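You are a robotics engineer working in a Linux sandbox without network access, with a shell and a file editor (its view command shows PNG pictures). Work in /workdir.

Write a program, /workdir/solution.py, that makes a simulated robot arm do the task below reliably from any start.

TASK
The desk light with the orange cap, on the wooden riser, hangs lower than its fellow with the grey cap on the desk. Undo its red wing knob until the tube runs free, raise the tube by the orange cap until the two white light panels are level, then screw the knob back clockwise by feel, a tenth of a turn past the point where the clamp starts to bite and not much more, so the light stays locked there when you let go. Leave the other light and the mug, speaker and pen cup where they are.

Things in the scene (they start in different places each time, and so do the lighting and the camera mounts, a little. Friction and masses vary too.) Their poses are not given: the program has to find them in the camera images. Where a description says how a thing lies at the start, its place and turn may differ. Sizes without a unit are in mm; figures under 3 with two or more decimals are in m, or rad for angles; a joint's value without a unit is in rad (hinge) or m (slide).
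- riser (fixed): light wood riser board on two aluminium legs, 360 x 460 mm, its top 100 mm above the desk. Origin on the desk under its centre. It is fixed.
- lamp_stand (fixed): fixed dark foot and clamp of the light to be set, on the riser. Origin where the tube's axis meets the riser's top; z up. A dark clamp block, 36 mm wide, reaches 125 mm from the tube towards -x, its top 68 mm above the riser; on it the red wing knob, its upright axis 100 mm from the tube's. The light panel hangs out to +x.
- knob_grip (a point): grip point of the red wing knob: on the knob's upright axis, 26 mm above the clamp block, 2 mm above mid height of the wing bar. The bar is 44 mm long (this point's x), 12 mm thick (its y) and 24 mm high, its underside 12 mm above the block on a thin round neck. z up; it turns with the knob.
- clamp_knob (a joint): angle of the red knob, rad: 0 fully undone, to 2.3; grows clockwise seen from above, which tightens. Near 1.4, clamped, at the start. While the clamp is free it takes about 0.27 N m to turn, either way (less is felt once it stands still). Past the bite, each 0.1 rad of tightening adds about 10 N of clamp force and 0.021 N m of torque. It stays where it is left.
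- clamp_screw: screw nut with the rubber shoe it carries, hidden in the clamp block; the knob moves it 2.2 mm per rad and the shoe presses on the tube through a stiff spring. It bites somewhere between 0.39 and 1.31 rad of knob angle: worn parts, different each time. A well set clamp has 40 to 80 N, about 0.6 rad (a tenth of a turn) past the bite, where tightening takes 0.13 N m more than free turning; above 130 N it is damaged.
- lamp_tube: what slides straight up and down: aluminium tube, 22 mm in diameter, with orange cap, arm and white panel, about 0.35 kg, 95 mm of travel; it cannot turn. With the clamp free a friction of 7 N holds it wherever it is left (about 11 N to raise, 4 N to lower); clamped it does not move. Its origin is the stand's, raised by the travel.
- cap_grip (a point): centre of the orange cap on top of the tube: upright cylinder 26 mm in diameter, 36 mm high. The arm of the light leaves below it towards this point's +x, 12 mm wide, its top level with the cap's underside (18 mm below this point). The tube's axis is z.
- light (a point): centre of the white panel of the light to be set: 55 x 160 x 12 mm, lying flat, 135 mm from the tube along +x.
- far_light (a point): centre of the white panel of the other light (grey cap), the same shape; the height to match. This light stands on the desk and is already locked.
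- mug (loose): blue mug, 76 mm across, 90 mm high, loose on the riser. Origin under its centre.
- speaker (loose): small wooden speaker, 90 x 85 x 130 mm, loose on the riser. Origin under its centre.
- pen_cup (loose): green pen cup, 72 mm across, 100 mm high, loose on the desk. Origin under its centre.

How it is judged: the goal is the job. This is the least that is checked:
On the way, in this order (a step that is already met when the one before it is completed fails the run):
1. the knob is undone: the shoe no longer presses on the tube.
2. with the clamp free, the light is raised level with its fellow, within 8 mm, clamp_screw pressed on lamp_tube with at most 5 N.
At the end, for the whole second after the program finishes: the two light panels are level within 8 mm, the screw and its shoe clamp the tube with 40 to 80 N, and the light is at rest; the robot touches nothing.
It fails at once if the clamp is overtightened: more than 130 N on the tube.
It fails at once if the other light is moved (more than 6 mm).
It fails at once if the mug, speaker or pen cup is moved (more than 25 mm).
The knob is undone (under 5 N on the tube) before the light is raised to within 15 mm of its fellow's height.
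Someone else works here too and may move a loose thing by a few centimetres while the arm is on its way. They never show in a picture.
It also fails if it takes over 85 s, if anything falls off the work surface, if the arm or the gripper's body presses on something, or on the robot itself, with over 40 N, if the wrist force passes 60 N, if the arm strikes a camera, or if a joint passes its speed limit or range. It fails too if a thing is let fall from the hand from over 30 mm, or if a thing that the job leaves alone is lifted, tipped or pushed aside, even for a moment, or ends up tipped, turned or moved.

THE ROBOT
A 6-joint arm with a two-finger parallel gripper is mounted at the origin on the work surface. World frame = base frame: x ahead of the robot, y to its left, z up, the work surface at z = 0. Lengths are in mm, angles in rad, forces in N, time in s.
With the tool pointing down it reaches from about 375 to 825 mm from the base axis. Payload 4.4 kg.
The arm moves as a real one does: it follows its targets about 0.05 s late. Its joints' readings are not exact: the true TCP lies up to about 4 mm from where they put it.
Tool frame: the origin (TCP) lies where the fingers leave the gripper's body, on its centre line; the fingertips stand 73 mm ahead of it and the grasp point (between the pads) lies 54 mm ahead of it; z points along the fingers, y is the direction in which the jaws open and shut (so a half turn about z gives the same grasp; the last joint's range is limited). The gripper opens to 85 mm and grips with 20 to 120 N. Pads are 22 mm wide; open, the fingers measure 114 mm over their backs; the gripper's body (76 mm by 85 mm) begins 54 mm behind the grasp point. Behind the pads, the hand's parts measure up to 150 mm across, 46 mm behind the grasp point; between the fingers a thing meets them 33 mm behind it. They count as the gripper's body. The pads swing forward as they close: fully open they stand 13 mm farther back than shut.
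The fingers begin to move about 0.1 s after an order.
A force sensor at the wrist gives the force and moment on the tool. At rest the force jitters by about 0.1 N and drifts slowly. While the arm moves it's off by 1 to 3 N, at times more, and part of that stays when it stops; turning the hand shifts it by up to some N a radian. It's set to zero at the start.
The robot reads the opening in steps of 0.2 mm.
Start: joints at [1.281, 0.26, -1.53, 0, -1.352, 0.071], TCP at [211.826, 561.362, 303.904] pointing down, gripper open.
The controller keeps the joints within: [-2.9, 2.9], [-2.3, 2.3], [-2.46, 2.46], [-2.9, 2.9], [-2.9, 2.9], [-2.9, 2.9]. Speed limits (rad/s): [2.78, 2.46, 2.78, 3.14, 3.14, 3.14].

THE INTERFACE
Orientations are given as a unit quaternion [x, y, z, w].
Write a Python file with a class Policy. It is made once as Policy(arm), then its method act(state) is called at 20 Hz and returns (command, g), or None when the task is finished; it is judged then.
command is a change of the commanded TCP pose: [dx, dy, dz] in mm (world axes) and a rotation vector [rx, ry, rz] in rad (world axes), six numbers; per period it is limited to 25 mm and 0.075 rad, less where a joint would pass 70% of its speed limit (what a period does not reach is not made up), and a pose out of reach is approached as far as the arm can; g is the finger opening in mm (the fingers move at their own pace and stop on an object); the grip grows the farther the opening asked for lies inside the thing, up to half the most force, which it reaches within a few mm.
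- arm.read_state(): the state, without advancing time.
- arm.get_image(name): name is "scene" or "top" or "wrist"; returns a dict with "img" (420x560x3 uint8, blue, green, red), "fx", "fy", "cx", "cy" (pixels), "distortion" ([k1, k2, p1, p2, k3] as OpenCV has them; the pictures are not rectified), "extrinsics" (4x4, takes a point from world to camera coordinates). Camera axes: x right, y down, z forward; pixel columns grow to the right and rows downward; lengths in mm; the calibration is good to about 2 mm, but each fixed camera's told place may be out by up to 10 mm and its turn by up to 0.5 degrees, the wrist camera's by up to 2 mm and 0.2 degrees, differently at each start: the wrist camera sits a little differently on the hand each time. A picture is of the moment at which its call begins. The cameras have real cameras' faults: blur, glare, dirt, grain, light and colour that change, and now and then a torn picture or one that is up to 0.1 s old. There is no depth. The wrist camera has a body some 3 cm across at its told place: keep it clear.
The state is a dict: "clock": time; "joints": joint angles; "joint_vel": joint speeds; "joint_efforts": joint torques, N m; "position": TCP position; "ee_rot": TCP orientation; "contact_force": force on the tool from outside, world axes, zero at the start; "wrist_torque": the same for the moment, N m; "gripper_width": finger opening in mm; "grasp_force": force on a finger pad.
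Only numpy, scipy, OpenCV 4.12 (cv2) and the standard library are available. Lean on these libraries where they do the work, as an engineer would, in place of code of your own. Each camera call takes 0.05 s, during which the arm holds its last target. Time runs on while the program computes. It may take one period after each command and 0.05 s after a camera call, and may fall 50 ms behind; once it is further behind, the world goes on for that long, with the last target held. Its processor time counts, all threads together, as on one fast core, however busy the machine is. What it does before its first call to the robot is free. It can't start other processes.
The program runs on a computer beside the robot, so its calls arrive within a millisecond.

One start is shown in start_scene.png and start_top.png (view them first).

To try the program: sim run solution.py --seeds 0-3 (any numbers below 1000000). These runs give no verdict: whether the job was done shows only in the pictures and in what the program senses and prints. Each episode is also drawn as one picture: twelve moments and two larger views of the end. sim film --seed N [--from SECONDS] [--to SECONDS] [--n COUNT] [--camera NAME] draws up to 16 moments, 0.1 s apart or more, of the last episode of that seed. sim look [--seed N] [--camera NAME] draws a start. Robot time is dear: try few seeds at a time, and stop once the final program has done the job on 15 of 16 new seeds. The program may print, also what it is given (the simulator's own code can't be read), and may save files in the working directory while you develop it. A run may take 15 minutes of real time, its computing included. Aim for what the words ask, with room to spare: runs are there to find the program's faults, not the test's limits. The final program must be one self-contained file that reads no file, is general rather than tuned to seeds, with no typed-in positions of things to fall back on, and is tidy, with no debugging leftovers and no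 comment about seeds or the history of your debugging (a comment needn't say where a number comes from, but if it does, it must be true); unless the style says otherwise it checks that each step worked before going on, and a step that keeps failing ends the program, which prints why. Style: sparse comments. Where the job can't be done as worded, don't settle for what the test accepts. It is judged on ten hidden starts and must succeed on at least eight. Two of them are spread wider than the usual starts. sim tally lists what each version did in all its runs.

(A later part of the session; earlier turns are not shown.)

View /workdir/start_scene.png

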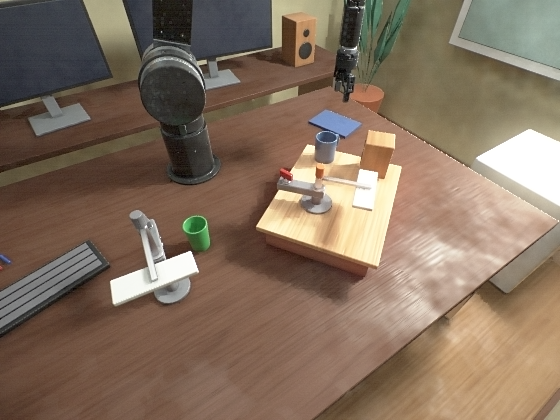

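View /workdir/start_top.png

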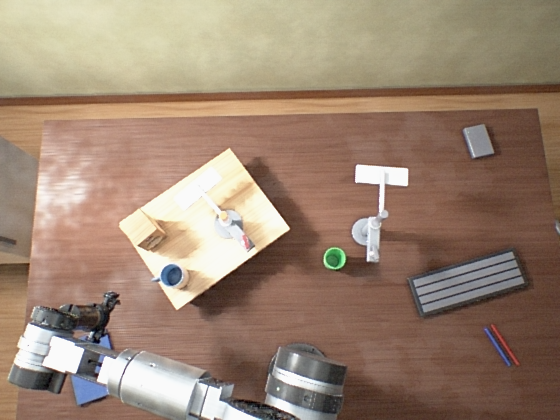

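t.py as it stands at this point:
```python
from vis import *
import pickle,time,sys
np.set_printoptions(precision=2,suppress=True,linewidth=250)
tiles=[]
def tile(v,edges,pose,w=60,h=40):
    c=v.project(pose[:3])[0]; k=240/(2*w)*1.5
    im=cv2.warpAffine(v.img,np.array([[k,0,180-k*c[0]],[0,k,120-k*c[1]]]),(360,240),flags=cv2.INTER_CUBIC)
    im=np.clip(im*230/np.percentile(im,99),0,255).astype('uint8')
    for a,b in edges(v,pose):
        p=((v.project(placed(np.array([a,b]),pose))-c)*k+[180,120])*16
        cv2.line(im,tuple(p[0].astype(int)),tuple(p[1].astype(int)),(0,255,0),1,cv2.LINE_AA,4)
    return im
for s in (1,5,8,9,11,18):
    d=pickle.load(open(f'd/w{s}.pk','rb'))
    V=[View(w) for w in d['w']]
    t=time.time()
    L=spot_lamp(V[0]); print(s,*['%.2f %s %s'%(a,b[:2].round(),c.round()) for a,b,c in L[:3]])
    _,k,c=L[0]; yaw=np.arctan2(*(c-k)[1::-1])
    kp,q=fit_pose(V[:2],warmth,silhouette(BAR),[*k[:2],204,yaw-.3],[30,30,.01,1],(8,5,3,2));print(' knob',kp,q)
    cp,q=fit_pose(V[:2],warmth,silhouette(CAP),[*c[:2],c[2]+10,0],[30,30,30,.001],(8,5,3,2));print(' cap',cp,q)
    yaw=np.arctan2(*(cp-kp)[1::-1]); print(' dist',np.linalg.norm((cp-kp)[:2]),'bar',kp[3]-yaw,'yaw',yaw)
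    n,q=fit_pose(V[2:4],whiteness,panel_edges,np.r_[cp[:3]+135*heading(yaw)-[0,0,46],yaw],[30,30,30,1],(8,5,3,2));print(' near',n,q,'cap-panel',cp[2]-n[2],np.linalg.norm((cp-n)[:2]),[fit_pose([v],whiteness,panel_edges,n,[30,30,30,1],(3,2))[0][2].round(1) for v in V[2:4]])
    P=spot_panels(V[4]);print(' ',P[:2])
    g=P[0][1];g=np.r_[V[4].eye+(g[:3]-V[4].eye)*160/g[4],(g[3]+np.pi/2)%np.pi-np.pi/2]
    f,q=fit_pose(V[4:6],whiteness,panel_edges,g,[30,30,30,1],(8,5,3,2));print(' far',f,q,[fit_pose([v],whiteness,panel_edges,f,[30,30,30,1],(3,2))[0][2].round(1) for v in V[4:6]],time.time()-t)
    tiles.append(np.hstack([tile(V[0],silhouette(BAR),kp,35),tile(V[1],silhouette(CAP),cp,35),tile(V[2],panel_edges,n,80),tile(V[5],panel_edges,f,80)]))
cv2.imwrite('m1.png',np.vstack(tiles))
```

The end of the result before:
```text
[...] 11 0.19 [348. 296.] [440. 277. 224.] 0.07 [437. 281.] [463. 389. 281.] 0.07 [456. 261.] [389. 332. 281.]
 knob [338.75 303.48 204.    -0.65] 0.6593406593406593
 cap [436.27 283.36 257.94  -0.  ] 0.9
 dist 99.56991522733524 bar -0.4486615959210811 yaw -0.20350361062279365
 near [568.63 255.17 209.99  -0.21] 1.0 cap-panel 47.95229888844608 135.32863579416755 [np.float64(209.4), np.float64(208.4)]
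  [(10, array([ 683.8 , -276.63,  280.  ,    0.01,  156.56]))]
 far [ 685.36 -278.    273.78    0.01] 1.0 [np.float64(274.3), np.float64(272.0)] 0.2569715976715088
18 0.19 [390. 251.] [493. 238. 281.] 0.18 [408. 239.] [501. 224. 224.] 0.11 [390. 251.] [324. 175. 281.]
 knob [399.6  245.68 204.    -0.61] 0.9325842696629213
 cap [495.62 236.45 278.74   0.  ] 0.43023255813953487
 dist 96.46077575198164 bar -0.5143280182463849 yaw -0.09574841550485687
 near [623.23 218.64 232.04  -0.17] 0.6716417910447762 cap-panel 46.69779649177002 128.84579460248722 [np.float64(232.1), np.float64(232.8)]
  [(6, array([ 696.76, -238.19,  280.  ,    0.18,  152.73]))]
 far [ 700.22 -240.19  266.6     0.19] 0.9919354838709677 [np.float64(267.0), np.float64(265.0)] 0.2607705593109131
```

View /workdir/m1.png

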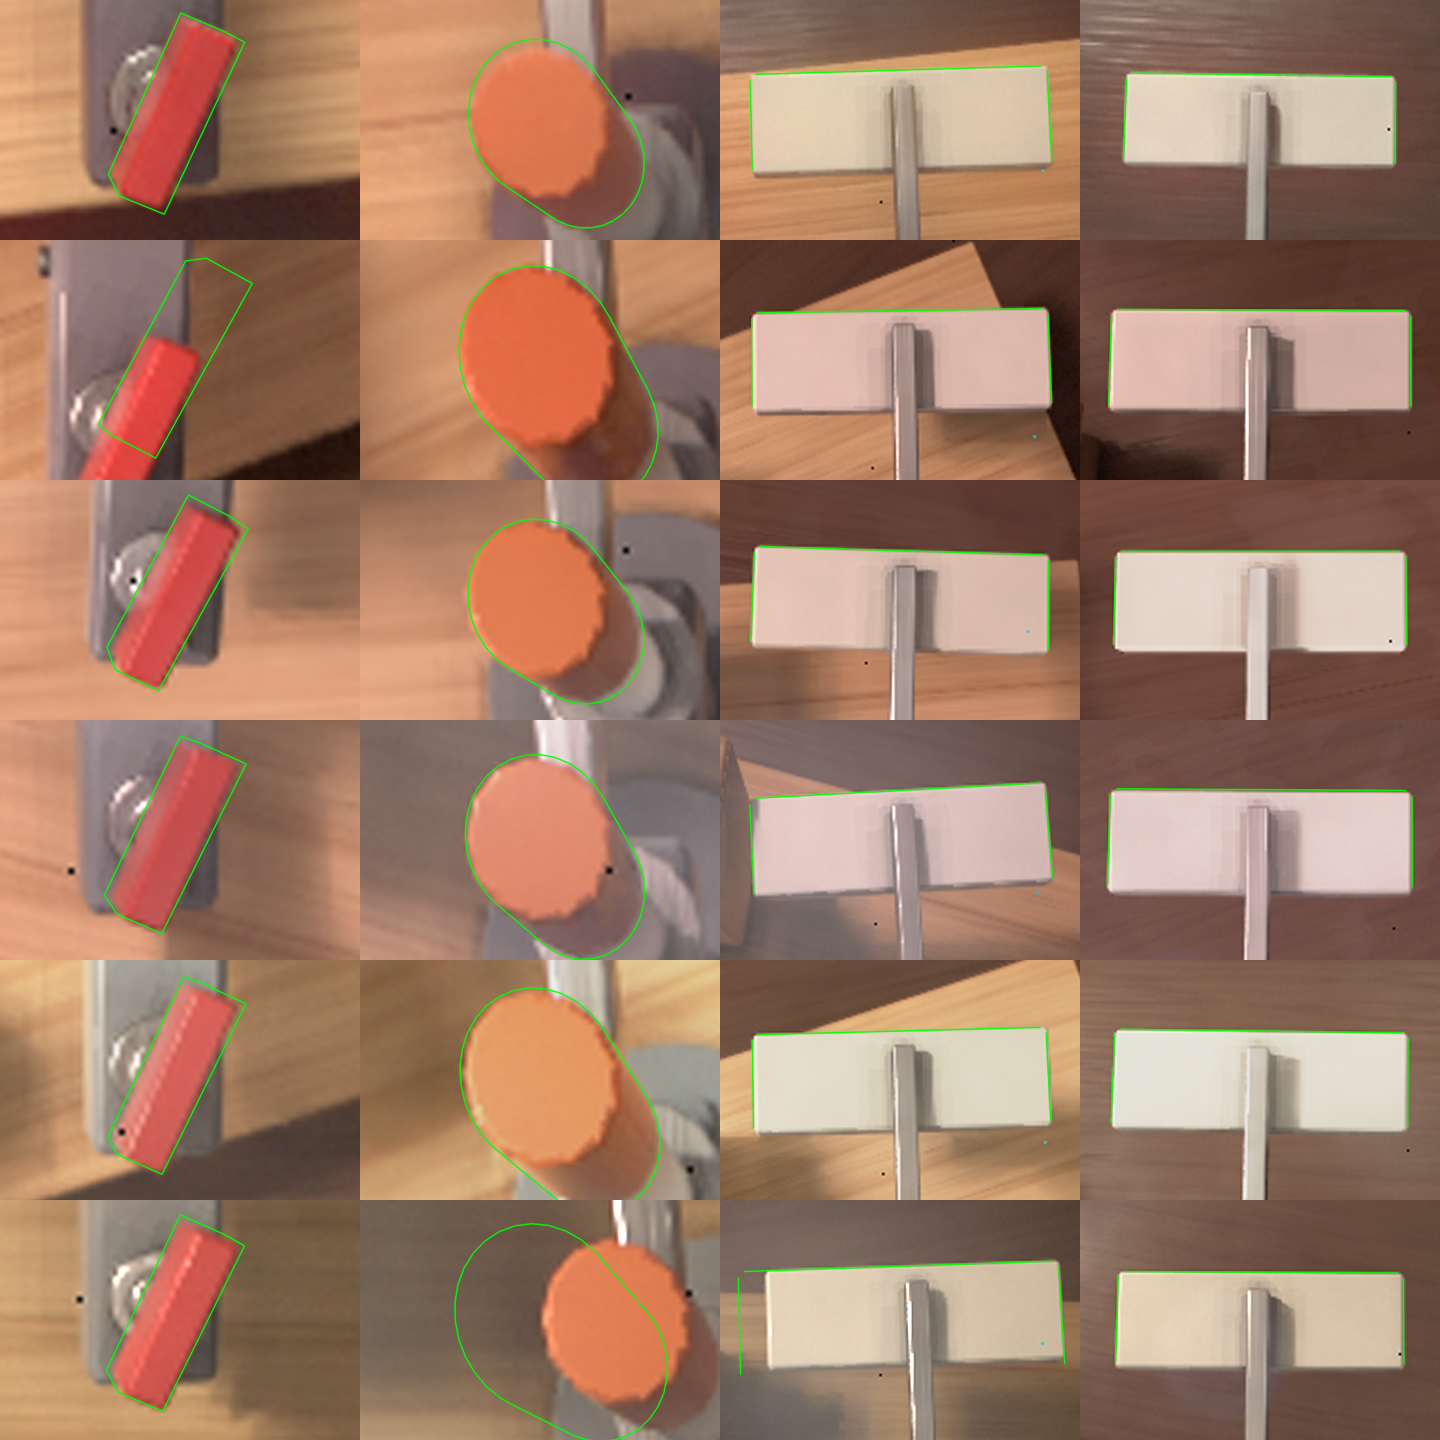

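```bash
cd /workdir; cat > solution.py <<'E'
"""Undo a desk light's clamp, raise the light level with its fellow and lock it again by feel.

Lengths in mm. The pose of a part is [x, y, height of its top, yaw].
"""
import cv2
import numpy as np
from scipy.optimize import least_squares
from scipy.spatial.transform import Rotation

DT = 0.05
TIME_LIMIT = 85.0
GRASP_DEPTH = 54.0
TRAVEL_Z = 450.0            # TCP height at which the fingers clear a fully raised cap
MAX_RADIUS = 770.0
WRIST_RANGE = 2.9

KNOB_Z = 194.0
KNOB_TOP = 204.0
BAR_SIZE = np.array([44.0, 12.0, 24.0])
CAP_WIDTH, CAP_HEIGHT = 26.0, 36.0
PANEL_WIDTH, PANEL_LENGTH = 55.0, 160.0
KNOB_TO_TUBE, TUBE_TO_PANEL = 100.0, 135.0
TUBE_TRAVEL = 95.0

KNOB_START = 1.4
KNOB_UNDONE = 0.1
BITE_RANGE = (0.39, 1.31)
PAST_BITE = 0.6
TORQUE_SLOPE = 0.21         # N m per rad past the bite
TURN_RATE = 0.35


class Failure(Exception):
    pass


def heading(yaw):
    return np.array([np.cos(yaw), np.sin(yaw), 0.0])


def bearing(v):
    return np.arctan2(v[1], v[0])


def nearest_turn(angle, reference, period=np.pi):
    return reference + (angle - reference + period / 2) % period - period / 2


def hand(yaw, tilt=0.0):
    """Tool pointing down, its x (the camera's side) along yaw, the fingers tilted towards that side."""
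    return Rotation.from_euler("ZYX", [yaw, -tilt, np.pi])


# ---------------------------------------------------------------- vision

class View:
    """The median of a few pictures from one place, with its camera model."""

    def __init__(self, shots):
        shot = shots[len(shots) // 2]
        img = np.median([s["img"] for s in shots], axis=0).astype(np.float32)
        self.img = cv2.GaussianBlur(img, (0, 0), 0.6)
        self.K = np.array([[shot["fx"], 0, shot["cx"]], [0, shot["fy"], shot["cy"]], [0, 0, 1.0]])
        self.dist = np.asarray(shot["distortion"], float)
        extrinsics = np.asarray(shot["extrinsics"], float)
        self.R, self.t = extrinsics[:3, :3], extrinsics[:3, 3]
        self.eye = -self.R.T @ self.t

    def project(self, points):
        cam = np.reshape(points, (-1, 3)) @ self.R.T + self.t
        return cv2.projectPoints(cam, np.zeros(3), np.zeros(3), self.K, self.dist)[0][:, 0]

    def on_plane(self, pixels, z):
        uv = cv2.undistortPoints(np.reshape(pixels, (-1, 1, 2)).astype(float), self.K, self.dist)[:, 0]
        rays = np.c_[uv, np.ones(len(uv))] @ self.R
        return self.eye + rays * ((z - self.eye[2]) / np.minimum(rays[:, 2], -1e-3))[:, None]

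    def along_ray(self, point, heights):
        share = (np.asarray(heights) - self.eye[2]) / (point[2] - self.eye[2])
        return self.eye + np.multiply.outer(share, point - self.eye)

    def pixels_per_mm(self, z):
        return self.K[0, 0] * -self.R[2, 2] / (self.eye[2] - z)


def sample(image, pixels):
    pixels = np.atleast_3d(pixels.T).T.astype(np.float32) if pixels.ndim == 2 else pixels.astype(np.float32)
    return cv2.remap(image, pixels[..., 0], pixels[..., 1], cv2.INTER_CUBIC, borderMode=cv2.BORDER_REPLICATE)


def redness(img):
    b, g, r = cv2.split(img)
    return np.maximum(r - g - np.abs(g - b), 0) / (r + 20)


def orangeness(img):
    b, g, r = cv2.split(img)
    return np.maximum(np.minimum(r - g, 2 * (g - b)), 0) / (r + 20)


def warmth(img):
    return img[..., 2] - 1.4 * img[..., 1]


def whiteness(img):
    return img.min(axis=2)


def in_workspace(p):
    return p[0] > 100 and 300 < np.hypot(p[0], p[1]) < 1050


def spot_response(view, colour, z, sigma_mm):
    score, sigma = colour(view.img), max(1.2, sigma_mm * view.pixels_per_mm(z))
    return cv2.GaussianBlur(score, (0, 0), sigma) - cv2.GaussianBlur(score, (0, 0), 2.5 * sigma)


def spots(view, colour, z, sigma_mm):
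    """The most distinct spots of a colour, as (contrast, place if at height z)."""
    response = spot_response(view, colour, z, sigma_mm)
    peaks = (response == cv2.dilate(response, np.ones((7, 7)))) & (response > 0.015)
    if not peaks.any():
        return []
    found = zip(response[peaks], view.on_plane(np.argwhere(peaks)[:, ::-1], z))
    return sorted((f for f in found if in_workspace(f[1])), key=lambda f: -f[0])[:12]


def spot_lamps(view):
    """Red spots with an orange one at the cap's distance, as (contrast, knob, cap), best first."""
    heights = KNOB_TOP + np.arange(30, 80, 2)
    caps = spots(view, orangeness, heights.mean(), 7)
    found = []
    for red, knob in spots(view, redness, KNOB_Z, 9):
        for orange, cap in caps:
            ray = view.along_ray(cap, heights)
            miss = np.abs(np.linalg.norm(ray[:, :2] - knob[:2], axis=1) - KNOB_TO_TUBE)
            if miss.min() < 12:
                found.append((np.sqrt(red * orange), knob, ray[miss.argmin()]))
    return sorted(found, key=lambda f: -f[0])


def spot_panels(view):
    """White oblongs of a panel's shape, as (number of grey levels that show it, pose), best first."""
    z = KNOB_TOP + 0.7 * TUBE_TRAVEL
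    size = int(round(22 * view.pixels_per_mm(z))) | 1
    kernel = cv2.getStructuringElement(cv2.MORPH_ELLIPSE, (size, size))
    white = cv2.GaussianBlur(whiteness(view.img), (0, 0), 0.6)
    white = cv2.morphologyEx(cv2.morphologyEx(white, cv2.MORPH_OPEN, kernel), cv2.MORPH_CLOSE, kernel)
    groups = []
    for level in np.linspace(np.percentile(white, 30), white.max(), 26)[1:-1]:
        for contour in cv2.findContours(np.uint8(white > level), cv2.RETR_EXTERNAL, cv2.CHAIN_APPROX_NONE)[0]:
            if cv2.contourArea(contour) < 3 * size ** 2:
                continue
            flat = view.on_plane(contour, z)[:, :2].astype(np.float32)
            centre, (width, length), angle = cv2.minAreaRect(flat)
            if width > length:
                width, length, angle = length, width, angle + 90
            if not (125 < length < 195 and 2.1 * width < length < 3.5 * width
                    and cv2.contourArea(flat) > 0.8 * width * length and in_workspace(centre)):
                continue
            entry = np.r_[centre, z, nearest_turn(np.radians(angle), bearing(centre)), length]
            group = next((g for g in groups if np.linalg.norm(g[0][:2] - entry[:2]) < 30), None)
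            if group is None:
                groups.append([entry])
            else:
                group.append(entry)
    found = []
    for group in groups:
        entry = group[len(group) // 2]
        if view.eye[2] - z < 400:       # close enough for its apparent size to tell its height
            entry[:3] = view.eye + (entry[:3] - view.eye) * PANEL_LENGTH / entry[4]
        found.append((len(group), entry[:4]))
    return sorted(found, key=lambda f: -f[0])


def placed(points, pose):
    c, s = np.cos(pose[3]), np.sin(pose[3])
    return points @ np.array([[c, s, 0], [-s, c, 0], [0, 0, 1]]) + pose[:3]


def outline(body, view, pose):
    hull = cv2.convexHull(view.project(placed(body, pose)).astype(np.float32), returnPoints=False)[:, 0]
    return np.stack([body[hull], body[np.roll(hull, -1)]], axis=1)


def bar_edges(view, pose):
    corners = np.array([(x, y, z) for x in (-0.5, 0.5) for y in (-0.5, 0.5) for z in (-1, 0)])
    return outline(corners * BAR_SIZE, view, pose)


def cap_edges(view, pose):
    rims = [CAP_WIDTH / 2 * heading(a) - [0, 0, z] for a in np.arange(32) * np.pi / 16 for z in (0, CAP_HEIGHT)]
    return outline(np.array(rims), view, pose)


def panel_edges(view, pose):
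    """The ends and the outer edge of the top face; the inner edge merges with the side below it."""
    x, y = PANEL_WIDTH / 2, PANEL_LENGTH / 2
    return np.array([[(3 - x, y, 0), (x - 3, y, 0)], [(3 - x, -y, 0), (x - 3, -y, 0)], [(x, 3 - y, 0), (x, y - 3, 0)]])


def find_edges(view, score, edges, pose, reach):
    """Search across each model edge for the steepest fall of the score: points, normals, pixels, seen."""
    points, normals = [], []
    corners = view.project(placed(edges.reshape(-1, 3), pose)).reshape(-1, 2, 2)
    for (a, b), (pa, pb) in zip(edges, corners):
        length = max(np.linalg.norm(pb - pa), 1e-6)
        normal = np.array([pb[1] - pa[1], pa[0] - pb[0]]) / length
        count = int(np.clip(length / 2, 1, 20))
        points += [a + (b - a) * (i + 0.5) / count for i in range(count)]
        normals += [normal * np.sign(normal @ (pa - corners.mean(axis=(0, 1))))] * count
    points, normals = np.array(points), np.array(normals)
    pixels = view.project(placed(points, pose))
    steps = np.arange(-reach, reach + 0.1, 0.25)
    grid = pixels[:, None] + normals[:, None] * steps[:, None]
    fall = sample(score, grid - 0.7 * normals[:, None]) - sample(score, grid + 0.7 * normals[:, None])
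    peak, at = fall.max(axis=1), steps[fall.argmax(axis=1)]
    weight = np.maximum(fall - 0.6 * peak[:, None], 1e-9) * (np.abs(steps - at[:, None]) < 1.6)
    offset = weight @ steps / weight.sum(axis=1)
    return points, normals, pixels + normals * offset[:, None], peak > max(0.2 * np.median(peak), 0.5)


def fit_pose(views, colour, edges, guess, slack):
    """Fit a pose to the edges in the views. Returns it and the share of the edge points that agree."""
    scores = [colour(v.img) for v in views]
    pose = guess = np.array(guess, float)

    def misses(p):
        return np.concatenate([np.sum((v.project(placed(points, p)) - pixels) * normals, axis=1)[seen]
                               for v, (points, normals, pixels, seen) in zip(views, found)])

    for reach in (9, 5, 3, 2):
        found = [find_edges(v, s, edges(v, pose), pose, reach) for v, s in zip(views, scores)]
        pose = least_squares(lambda p: np.r_[misses(p), (p - guess) / slack], pose, x_scale=[1, 1, 1, 0.02],
                             loss="soft_l1" if reach > 3 else "cauchy", f_scale=0.15 * reach, max_nfev=12).x
    return pose, np.sum(np.abs(misses(pose)) < 1.2) / sum(len(f[0]) for f in found)


def fit_bar(views, centre):
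    ring = np.array([[centre + r * heading(a) for r in np.linspace(-20, 20, 11)] for a in np.arange(18) * np.pi / 18])
    red = sample(redness(views[0].img), views[0].project(ring).reshape(18, -1, 2))
    guess = [*centre[:2], KNOB_TOP, red.sum(axis=1).argmax() * np.pi / 18]
    return fit_pose(views, warmth, bar_edges, guess, [30, 30, 0.01, 1])


def fit_cap(views, centre):
    ray = views[0].along_ray(centre, KNOB_TOP + np.arange(20, 150, 2))
    orange = sample(spot_response(views[1], orangeness, centre[2], 7), views[1].project(ray)[None])
    return fit_pose(views, warmth, cap_edges, [*ray[orange.argmax()], 0], [30, 30, 30, 0.001])


def fit_lamp(views):
    """Poses of the knob's bar and of the cap, or None."""
    for pair in (views, views[::-1]):
        for _, knob, cap in spot_lamps(pair[0])[:2]:
            (bar, bar_fit), (cap, cap_fit) = fit_bar(pair, knob), fit_cap(pair, cap)
            if min(bar_fit, cap_fit) > 0.55 and abs(np.linalg.norm((cap - bar)[:2]) - KNOB_TO_TUBE) < 4:
                cap[3] = bearing(cap - bar)
                bar[3] = nearest_turn(bar[3], cap[3])
                return bar, cap
    return None


def fit_panel(views, expected):
    """Pose of the panel near the expected one, or None."""
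    guesses = [p for v in views for _, p in spot_panels(v)[:2] if np.linalg.norm((p - expected)[:2]) < 90]
    fits = []
    for guess in guesses + [expected]:
        guess = np.r_[guess[:3], nearest_turn(guess[3], expected[3])]
        fits.append(fit_pose(views, whiteness, panel_edges, guess, [30, 30, 30, 1]))
        if fits[-1][1] > 0.95:
            break
    pose, agreement = max(fits, key=lambda f: f[1])
    return pose if agreement > 0.75 else None


# ---------------------------------------------------------------- feel

def fit_bite(angles, torques):
    """Knob angle at which a level torque starts to climb at the clamp's slope."""
    bites = np.arange(BITE_RANGE[0] - 0.1, BITE_RANGE[1] + 0.11, 0.01)
    rest = torques - TORQUE_SLOPE * np.maximum(angles - bites[:, None], 0)
    return bites[rest.var(axis=1).argmin()]


# ---------------------------------------------------------------- the job

class Policy:
    def __init__(self, arm):
        self.arm = arm
        self.opening = 85.0
        self.state = None
        self.steps = self.run()

    def act(self, state):
        self.state = state
        step = next(self.steps, None)
        if step is None:
            return None
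        self.target = self.target + step[:3]
        self.target_rot = Rotation.from_rotvec(step[3:]) * self.target_rot
        return step, self.opening

    def run(self):
        self.target, self.target_rot = self.position, self.rotation
        self.holding = False
        try:
            yield from self.job()
        except Failure as failure:
            print("Stopped:", failure)
            if self.holding:
                yield from self.let_go()

    def job(self):
        fixed = [View([self.arm.get_image(name) for _ in range(3)]) for name in ("scene", "top")]
        self.camera = self.rotation.inv().apply(View([self.arm.get_image("wrist")]).eye - self.position)
        yield from self.move(np.r_[self.target[:2], TRAVEL_Z], self.target_rot)

        bar, cap = yield from self.find_lamp(fixed)
        under_arm = cap + np.r_[TUBE_TO_PANEL * heading(cap[3])[:2], -CAP_HEIGHT - 10, 0]
        fellow = yield from self.find_fellow(fixed, under_arm)
        panel = yield from self.measure_own_panel(under_arm)
        if not 0 < fellow[2] - panel[2] < TUBE_TRAVEL + 5:
            raise Failure(f"a rise of {fellow[2] - panel[2]:.0f} mm is outside the tube's travel")

        axis, bar_yaw = yield from self.undo_knob(bar, cap)
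        cap_over_panel = cap[2] - panel[2]
        for attempt in range(3):
            rise = fellow[2] - panel[2]
            yield from self.slide_tube(cap, rise)
            panel = yield from self.measure_own_panel(np.r_[panel[:2], fellow[2], panel[3]])
            cap[2] = panel[2] + cap_over_panel
            error = abs(panel[2] - fellow[2])
            if error < 3.5 or self.state["clock"] > TIME_LIMIT - 34:
                break
        if error > 7:
            raise Failure(f"the panels are still {error:.0f} mm apart in height")

        bite, angle = yield from self.tighten_knob(axis, bar_yaw, cap)
        print(f"Done: panels {panel[2] - fellow[2]:+.1f} mm apart, bite at {bite:.2f} rad, knob at {angle:.2f} rad")

    # -- looking

    def look(self, eye, rot):
        """Take the wrist camera to a place and picture the scene while the arm stands still."""
        place = eye - rot.apply(self.camera)
        place[:2] *= min(1, MAX_RADIUS / np.linalg.norm(place[:2]))
        yield from self.move(place, rot)
        for _ in range(8):
            yield from self.settle(tolerance=np.inf)
            before = self.position
            shots = [self.arm.get_image("wrist") for _ in range(3)]
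            yield np.zeros(6)
            if np.linalg.norm(self.position - before) < 0.6:
                break
        return View(shots)

    def stereo(self, eye, yaw, tilt=0.0):
        side = 45 * heading(yaw + np.pi / 2)
        side *= np.sign(side @ (self.target + self.target_rot.apply(self.camera) - eye)) or 1
        first = yield from self.look(eye + side, hand(yaw, tilt))
        second = yield from self.look(eye - side, hand(yaw, tilt))
        return [first, second]

    def find_lamp(self, fixed):
        seen = [spot_lamps(v)[:3] for v in fixed]
        ranked = []
        for own, other in (seen, seen[::-1]):
            for contrast, knob, cap in own:
                support = [c for c, k, _ in other if np.linalg.norm(k - knob) < 50]
                ranked.append((contrast + max(support, default=0), (knob + cap) / 2))
        places = [place for _, place in sorted(ranked, key=lambda r: -r[0])]
        for _ in range(3):
            if not places:
                break
            place = places[0]
            views = yield from self.stereo(np.r_[place[:2], TRAVEL_Z + 50], bearing(place))
            lamp = fit_lamp(views)
            if lamp:
                return lamp
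            glimpsed = [(k + c) / 2 for v in views for contrast, k, c in spot_lamps(v)[:1] if contrast > 0.08]
            places = glimpsed[:1] + [p for p in places if np.linalg.norm(p - place) > 100]
        raise Failure("the red knob and orange cap were not found")

    def find_fellow(self, fixed, own_panel):
        ranked = sorted((f for v in fixed for f in spot_panels(v)), key=lambda f: -f[0])
        places = [p for _, p in ranked if np.linalg.norm((p - own_panel)[:2]) > PANEL_LENGTH]
        for place in places[:3]:
            pose = yield from self.measure_panel(place)
            if pose is not None and np.linalg.norm((pose - own_panel)[:2]) > PANEL_WIDTH:
                return pose
        raise Failure("the other light's panel was not found")

    def measure_own_panel(self, expected):
        for back in (90, 50):
            pose = yield from self.measure_panel(expected, back)
            if pose is not None:
                return pose
        raise Failure("the panel of the light to be set could not be measured")

    def measure_panel(self, expected, back=90):
        """Both panels are viewed alike, so that the camera's mounting error drops out of their difference."""
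        eye = expected[:3] + [0, 0, 270] - back * heading(expected[3])
        views = yield from self.stereo(eye, expected[3], tilt=0.35)
        return fit_panel(views, expected)

    # -- the three steps

    def undo_knob(self, bar, cap):
        """Undo the knob by the flats of its bar. Returns the axis and the bar's yaw, as felt."""
        grip = np.r_[bar[:2], KNOB_Z + 3]
        yield from self.grasp(grip, bar[3], BAR_SIZE[1], clear_of=cap[2])
        angles, _ = yield from self.turn(KNOB_START, -1, lambda a, t: a[-1] <= KNOB_UNDONE)
        if angles[-1] > BITE_RANGE[0] - 0.1:
            raise Failure("the knob would not come undone")
        self.knob_angle = angles[-1]
        axis, bar_yaw = np.r_[self.position[:2], grip[2]], self.yaw
        yield from self.let_go(clear_of=cap[2])
        return axis, bar_yaw

    def slide_tube(self, cap, rise):
        grip = cap[:3] - [0, 0, CAP_HEIGHT / 2 - 4]
        yield from self.grasp(grip, cap[3], CAP_WIDTH, clear_of=cap[2])
        goal = self.position[2] + rise
        count = int(abs(rise) / 25 / DT) + 10
        for step in np.r_[np.diff(ease(count)) * (goal - self.target[2]), np.zeros(30)]:
            if abs(self.load[2]) > 32:
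                raise Failure("the tube does not run free")
            if step == 0 and abs(self.position[2] - goal) < 0.7 and self.is_still():
                break
            yield np.r_[self.give()[:2], step, 0, 0, 0]
        yield from self.let_go(clear_of=cap[2] + rise)

    def tighten_knob(self, axis, bar_yaw, cap):
        """Tighten by the ends of the bar: held by its flats, the camera would swing into the raised cap."""
        sweep = BITE_RANGE[1] + PAST_BITE + 0.1 - self.knob_angle
        options = [bar_yaw + np.pi / 2, bar_yaw - np.pi / 2]
        fits = [max(abs(y - bearing(axis)), abs(y - sweep - bearing(axis))) < WRIST_RANGE - 0.1 for y in options]
        if not any(fits):
            raise Failure("the wrist's range does not allow the tightening turn")
        yield from self.grasp(axis, options[fits.index(True)], BAR_SIZE[0], clear_of=cap[2])

        def bite(angles, torques):
            sliding = angles > angles[0] + 0.06
            return fit_bite(angles[sliding], torques[sliding]) if sliding.sum() > 10 else np.inf

        angles, torques = yield from self.turn(self.knob_angle, 1, lambda a, t: a[-1] >= bite(a, t) + PAST_BITE)
        yield from self.let_go(clear_of=cap[2])
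        return bite(angles, torques), angles[-1]

    # -- handling

    def grasp(self, point, yaw, width, clear_of):
        """Come down on a thing from above everything as high as clear_of and close on it, giving way sideways."""
        rot, place = hand(yaw), point + [0, 0, GRASP_DEPTH]
        self.opening = width + 28
        yield from self.move(np.r_[place[:2], clear_of + 100], rot)
        yield from self.settle(tolerance=3)
        self.tare()
        yield from self.move(place, rot, speed=90, guarded=True)
        yield from self.settle(tolerance=1.2)
        self.tare()
        self.holding, self.held_width = True, width
        for self.opening in np.r_[np.full(4, width + 10), np.arange(width + 10, width - 9, -1.0), np.full(8, width - 10)]:
            yield np.r_[self.give(), 0, 0, 0]
        if abs(self.state["gripper_width"] - width) > 4 or self.state["grasp_force"] < 15:
            raise Failure(f"the fingers closed to {self.state['gripper_width']:.0f} mm on a thing of {width:.0f} mm")

    def let_go(self, clear_of=KNOB_TOP + 140):
        self.opening = self.held_width + 28
        for _ in range(30):
            yield np.zeros(6)
            if self.state["gripper_width"] > self.held_width + 18:
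                break
        self.holding = False
        yield from self.move(np.r_[self.target[:2], clear_of + 100], self.target_rot, speed=150)

    def turn(self, start, direction, done):
        """Turn the held knob (+1 tightens) until done(angles, torques); returns that record."""
        angles, torques = [], []
        wrist_start = self.state["joints"][5]
        for tick in range(int(2.4 / TURN_RATE / DT)):
            angles.append(start + self.state["joints"][5] - wrist_start)
            torques.append(self.state["wrist_torque"][2] - self.zero_torque)
            if done(np.array(angles), np.array(torques)) or abs(np.mean(torques[-3:])) > 0.65:
                break
            yield np.r_[self.give(), 0, 0, -direction * TURN_RATE * DT * min(1, (tick + 1) / 4)]
        for _ in range(4):
            yield np.r_[self.give(), 0, 0, 0]
        angles[-1] = start + self.state["joints"][5] - wrist_start
        return np.array(angles), np.array(torques)

    def give(self):
        """A step that yields to the force on the hand."""
        load = self.load
        return np.clip(0.02 * (load - np.clip(load, -0.7, 0.7)), -0.5, 0.5)

    # -- motion

    def move(self, place, rot, speed=280, guarded=False):
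        change = np.r_[place - self.target, (rot * self.target_rot.inv()).as_rotvec()]
        distance, angle = np.linalg.norm(change[:3]), np.linalg.norm(change[3:])
        duration = 0.5 + max(distance / speed, angle / 0.9) * 1.2
        for share in np.diff(ease(int(duration / DT))):
            if guarded and np.linalg.norm(self.load) > 15:
                raise Failure("the hand met something on its way down")
            yield change * share

    def settle(self, tolerance):
        calm = 0
        for _ in range(40):
            yield np.zeros(6)
            calm = calm + 1 if self.is_still() and np.linalg.norm(self.position - self.target) < tolerance else 0
            if calm == 2:
                return

    def is_still(self):
        return np.abs(self.state["joint_vel"]).max() < 0.008

    def tare(self):
        self.zero_force = np.array(self.state["contact_force"])
        self.zero_torque = self.state["wrist_torque"][2]

    @property
    def load(self):
        return self.state["contact_force"] - self.zero_force

    @property
    def position(self):
        return np.array(self.state["position"], float)

    @property
    def rotation(self):
        return Rotation.from_quat(self.state["ee_rot"])

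    @property
    def yaw(self):
        return bearing(self.rotation.apply([1, 0, 0]))


def ease(count):
    return 0.5 - 0.5 * np.cos(np.linspace(0, np.pi, count + 1))
E
sed -i 's/^    pixels = np.atleast_3d.*/    pixels = pixels.astype(np.float32)/' solution.py
cat > dbg_tail.py <<'E'

import pickle as _pk
_Base = Policy
np.set_printoptions(precision=2, suppress=True, linewidth=200)
class _Arm:
    def __init__(s, arm, log): s.arm=arm; s.log=log
    def get_image(s, n):
        im=s.arm.get_image(n); s.log['img'].append((n,im)); return im
    def read_state(s): return s.arm.read_state()
class Policy(_Base):
    def __init__(s, arm):
        s.log=dict(img=[],tr=[],ph=[]); s.phase=''
        super().__init__(_Arm(arm,s.log))
    def act(s, st):
        try: r=super().act(st)
        except Exception:
            s.save(); raise
        s.log['tr'].append(np.r_[st['clock'],st['position'],s.target,st['joints'],st['contact_force'],st['wrist_torque'],st['gripper_width'],st['grasp_force'],s.opening,(s.rotation*s.target_rot.inv()).as_rotvec(),st['joint_efforts']]); s.log['ph'].append(s.phase)
        if r is None: s.save()
        return r
    def save(s):
        k=int(abs([i for n,i in s.log['img'] if n=='top'][0]['extrinsics'][0][3])*1000)
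        _pk.dump(s.log,open(f'd/r{k}.pk','wb')); print('KEY',k)
def _wrap(name, show):
    def f(s,*a,**k):
        old=s.phase; s.phase=old+'/'+name
        r=yield from getattr(_Base,name)(s,*a,**k)
        s.phase=old
        if show: print('%5.1f'%s.state['clock'],name,r)
        return r
    setattr(Policy,name,f)
for _n in ('find_lamp','measure_panel','undo_knob','slide_tube','tighten_knob'): _wrap(_n,True)
for _n in ('grasp','let_go','turn','move','settle'): _wrap(_n,False)
E
cat > go.sh <<'E'
cat solution.py dbg_tail.py > dbg.py; sim run dbg.py --seeds $1 > last.log; cat last.log >> all.log
awk '/^seed [0-9]+:/{s=$2; sub(":","",s)} /KEY/{system("mv d/r"$2".pk d/run"s".pk")}' last.log; grep -v -e KEY -e printed: last.log
E
cat > t.py <<'E'
from solution import *
import pickle,time,sys
np.set_printoptions(precision=2,suppress=True,linewidth=250)
for s in (1,5,8,9,11,18):
    d=pickle.load(open(f'd/w{s}.pk','rb'))
    V=[View(w) for w in d['w']]
    t=time.time();bar,cap=fit_lamp(V[:2]);e=cap + np.r_[TUBE_TO_PANEL * heading(cap[3])[:2], -CAP_HEIGHT - 10, 0]
    print(s,bar,cap,fit_panel(V[2:4],e),fit_panel(V[4:],d['far']),round(time.time()-t,2),spot_lamps(V[0])[0][0])
for s in range(20):
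    d=pickle.load(open(f'd/s{s}.pk','rb'))
    for n in d:
        v=View(d[n]);L=spot_lamps(v);P=spot_panels(v)
        print(s,n[0],*['%.2f %s %s'%(a,b[:2].round(),c.round()) for a,b,c in L[:2]],'|',*[f'{a} {b.round(1)}' for a,b in P[:3]])
E
python3 t.py
```

```text
1 [481.8   66.86 204.    -0.47] [581.95  62.75 248.75  -0.04] [716.7   56.39 203.01  -0.05] [ 681.31 -424.29  249.9     0.03] 0.3 0.14486317
5 [462.3  222.81 204.    -1.07] [542.11 160.89 257.34  -0.66] [648.64  78.3  212.94  -0.66] [ 647.3  -249.13  274.9    -0.21] 0.27 0.118824326
8 [460.83 155.69 204.    -0.31] [561.54 167.45 250.04   0.12] [694.96 184.05 205.21   0.12] [ 661.86 -354.9   266.6    -0.2 ] 0.27 0.14906923
9 [410.12 253.56 204.    -0.1 ] [505.25 284.72 254.33   0.32] [633.63 325.35 208.12   0.31] [ 613.78 -409.31  278.04   -0.35] 0.26 0.13718672
11 [338.74 303.48 204.    -0.65] [436.25 283.35 257.92  -0.2 ] [568.63 255.17 209.99  -0.21] [ 685.37 -278.    273.78    0.01] 0.28 0.14904177
18 [399.61 245.68 204.    -0.61] [498.21 228.8  254.64  -0.17] [630.75 206.28 208.41  -0.17] [ 700.22 -240.19  266.59    0.19] 0.26 0.15349002
0 s 0.13 [432. 200.] [536. 200. 234.] 0.07 [508. 231.] [577. 163. 282.] | 16 [ 711.  -254.5  270.5   -0.4] 1 [ 510.  -453.2  270.5    0.3] 1 [706.3 157.9 270.5   0. ]
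0 t 0.08 [461. 191.] [560. 193. 234.] 0.04 [646. 302.] [709. 223. 282.] | 17 [ 722.  -252.   270.5   -0.4] 6 [673.1 188.2 270.5  -0. ]
1 s 0.12 [481.  63.] [590.  51. 234.] 0.07 [248. 687.] [318. 615. 264.] | 10 [ 703.2 -416.5  270.5    0. ] 4 [756.   14.8 270.5  -0. ]
1 t 0.14 [469.  82.] [569.  77. 246.] 0.08 [469.  82.] [401.   8. 236.] | 10 [ 663.5 -397.5  270.5    0. ] 5 [684.   71.6 270.5  -0. ]
2 s 0.12 [398. 168.] [473.  93. 234.] 0.08 [398. 168.] [495. 146. 258.] | 15 [ 695.5 -333.2  270.5   -0.3] 3 [617.6 -21.9 270.5  -0.8]
2 t 0.15 [414. 158.] [485.  88. 242.] 0.06 [173. 685.] [216. 601. 282.] | 12 [ 681.7 -341.2  270.5   -0.3] 3 [566.3  -1.6 270.5  -0.8]
3 s 0.12 [468. 266.] [560. 229. 234.] 0.09 [835. 111.] [868. 214. 282.] | 14 [ 748.2 -282.8  270.5    0. ] 1 [ 535.1 -452.4  270.5    0.2]
3 t 0.13 [472. 253.] [565. 222. 234.] 0.06 [414. 361.] [515. 377. 282.] | 15 [ 725.8 -289.2  270.5    0. ]
4 s 0.13 [465. 102.] [566.  77. 234.] 0.06 [537.  91.] [614. 172. 234.] | 9 [ 767.6 -246.4  270.5   -0. ] 1 [733.1  14.2 270.5  -0.2]
4 t 0.15 [483.  98.] [578.  75. 234.] 0.09 [483.  98.] [388. 131. 248.] | 19 [ 754.1 -238.5  270.5   -0. ] 5 [683.   39.  270.5  -0.3]
5 s 0.12 [447. 232.] [533. 162. 234.] 0.09 [ 354. -579.] [ 444. -535.  238.] | 7 [ 641.5 -248.6  270.5   -0.2] 4 [680.6  47.4 270.5  -0.7] 2 [ 524.8 -455.1  270.5    0.2]
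5 t 0.07 [458. 228.] [530. 160. 268.] 0.04 [709. 386.] [714. 280. 234.] | 17 [ 639.2 -245.1  270.5   -0.2]
6 s 0.11 [427. 225.] [530. 221. 234.] 0.08 [496. 256.] [566. 186. 276.] | 14 [ 638.4 -265.7  270.5    0.3] 1 [552.9  51.5 270.5   0.1]
6 t 0.15 [430. 223.] [530. 216. 248.] 0.09 [ 102. -627.] [ 123. -529.  264.] | 15 [ 613.1 -265.1  270.5    0.3] 7 [644.8 199.7 270.5  -0.1]
7 s 0.12 [369. 237.] [467. 220. 234.] 0.07 [ 526. -465.] [ 594. -391.  276.] | 4 [ 630.7 -416.2  270.5   -0.2] 2 [649.7 143.6 270.5  -0.2]
7 t 0.13 [390. 220.] [484. 201. 234.] 0.05 [221. 583.] [165. 661. 234.] | 15 [ 639.4 -421.9  270.5   -0.2] 5 [599.8 175.  270.5  -0.2]
8 s 0.15 [468. 149.] [576. 156. 234.] 0.11 [543. 184.] [619. 120. 282.] | 9 [ 671.8 -350.8  270.5   -0.2] 1 [ 552.9 -450.8  270.5    0.2]
8 t 0.16 [465. 146.] [559. 161. 234.] 0.05 [ 437. -272.] [ 494. -343.  234.] | 6 [ 659.  -359.1  270.5   -0.2] 3 [670.2 173.4 270.5   0.1]
9 s 0.14 [397. 262.] [497. 286. 234.] 0.11 [397. 262.] [452. 345. 252.] | 5 [ 603.6 -402.1  270.5   -0.3] 1 [665.1 272.  270.5   0.3]
9 t 0.06 [ 403. -531.] [ 350. -446.  236.] 0.05 [ 373. -720.] [ 458. -772.  260.] | 15 [ 623.2 -402.4  270.5   -0.4]
10 s 0.16 [474.  63.] [575.  84. 234.] 0.07 [251. 719.] [258. 619. 280.] | 6 [ 648.4 -383.4  270.5   -0.1] 1 [736.5  85.9 270.5   0.3]
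10 t 0.11 [480.  51.] [573.  79. 234.] 0.08 [480.  51.] [386.  19. 282.] | 18 [ 628.9 -385.6  270.5   -0.1] 6 [680.8 111.6 270.5   0.2]
11 s 0.13 [325. 301.] [424. 277. 234.] 0.09 [325. 301.] [424. 311. 268.] | 7 [ 679.7 -278.3  270.5    0. ] 1 [ 519.3 -447.4  270.5    0.2]
11 t 0.02 [ 594. -415.] [ 673. -376.  234.] 0.02 [ 746. -291.] [ 672. -375.  238.] | 6 [ 677.1 -270.8  270.5    0. ]
12 s 0.09 [344. 300.] [435. 259. 236.] 0.06 [ 346. -568.] [ 454. -565.  234.] | 6 [ 704.9 -376.5  270.5    0. ] 3 [605.7 166.8 270.5  -0.4]
12 t 0.04 [ 669. -424.] [ 632. -341.  282.] 0.04 [ 753. -370.] [ 646. -355.  234.] | 16 [ 683.8 -370.1  270.5    0. ] 3 [536.2 218.8 270.5  -0.5]
13 s 0.06 [841. 170.] [847.  70. 268.] 0.06 [221. 762.] [202. 663. 244.] | 12 [ 766.9 -152.3  270.5    0.2] 3 [707.5 147.  270.5  -0.7] 2 [ 529.5 -437.6  270.5    0.2]
13 t 0.09 [503. 346.] [578. 281. 254.] 0.05 [308. 842.] [257. 751. 234.] | 13 [ 795.  -146.8  270.5    0.3] 6 [669.8 194.3 270.5  -0.7]
14 s 0.14 [434. 207.] [536. 212. 234.] 0.08 [103. 888.] [175. 828. 282.] | 3 [ 659.  -429.9  270.5   -0.3] 2 [709.5 177.1 270.5   0.1]
14 t 0.11 [441. 207.] [540. 218. 234.] 0.03 [443.  28.] [346.  54. 234.] | 14 [ 637.1 -427.7  270.5   -0.3] 5 [656.1 222.8 270.5   0. ]
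15 s 0.13 [394. 169.] [483. 121. 234.] 0.06 [167. 695.] [240. 623. 260.] | 10 [ 677.9 -323.2  270.5    0.3] 4 [652.5  20.5 270.5  -0.4]
15 t 0.08 [397. 165.] [482. 125. 234.] 0.08 [397. 165.] [345. 262. 282.] | 19 [ 655.9 -314.8  270.5    0.3] 5 [589.   64.  270.5  -0.5]
16 s 0.10 [470. 102.] [569.  89. 236.] 0.05 [226. 752.] [222. 651. 246.] | 12 [ 585.1 -170.5  270.5    0.2] 7 [741.   32.2 270.5  -0.2] 1 [ 549.9 -441.   270.5    0.2]
16 t 0.08 [488. -65.] [ 515. -161.  264.] 0.07 [570. -97.] [ 600. -200.  282.] | 15 [ 559.9 -183.7  270.5    0.2] 3 [664.2  53.8 270.5  -0.2]
17 s 0.15 [439. 122.] [547. 129. 234.] 0.10 [512. 157.] [589.  97. 282.] | 5 [ 649.1 -386.6  270.5    0.1]
17 t 0.12 [427. 126.] [522. 144. 234.] 0.08 [427. 126.] [360.  56. 282.] | 14 [ 616.8 -376.2  270.5    0.1] 5 [632.5 165.  270.5   0.2]
18 s 0.12 [405. 250.] [507. 226. 234.] 0.07 [231. 749.] [227. 648. 244.] | 6 [ 710.7 -232.9  270.5    0.2] 1 [ 542.5 -437.1  270.5    0.2]
18 t 0.05 [164. 688.] [215. 602. 282.] 0.05 [122. 558.] [215. 602. 282.] | 14 [ 695.1 -225.9  270.5    0.2]
19 s 0.13 [423. 111.] [524. 122. 234.] 0.09 [493. 144.] [570.  90. 282.] | 10 [ 713.6 -283.8  270.5   -0. ] 3 [700.3  95.7 270.5   0.1] 1 [ 530.9 -444.9  270.5    0.3]
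19 t 0.14 [454. 112.] [553. 126. 238.] 0.05 [370. 259.] [421. 345. 248.] | 14 [ 717.5 -273.7  270.5   -0.1] 10 [663.7 135.4 270.5   0.1]
```

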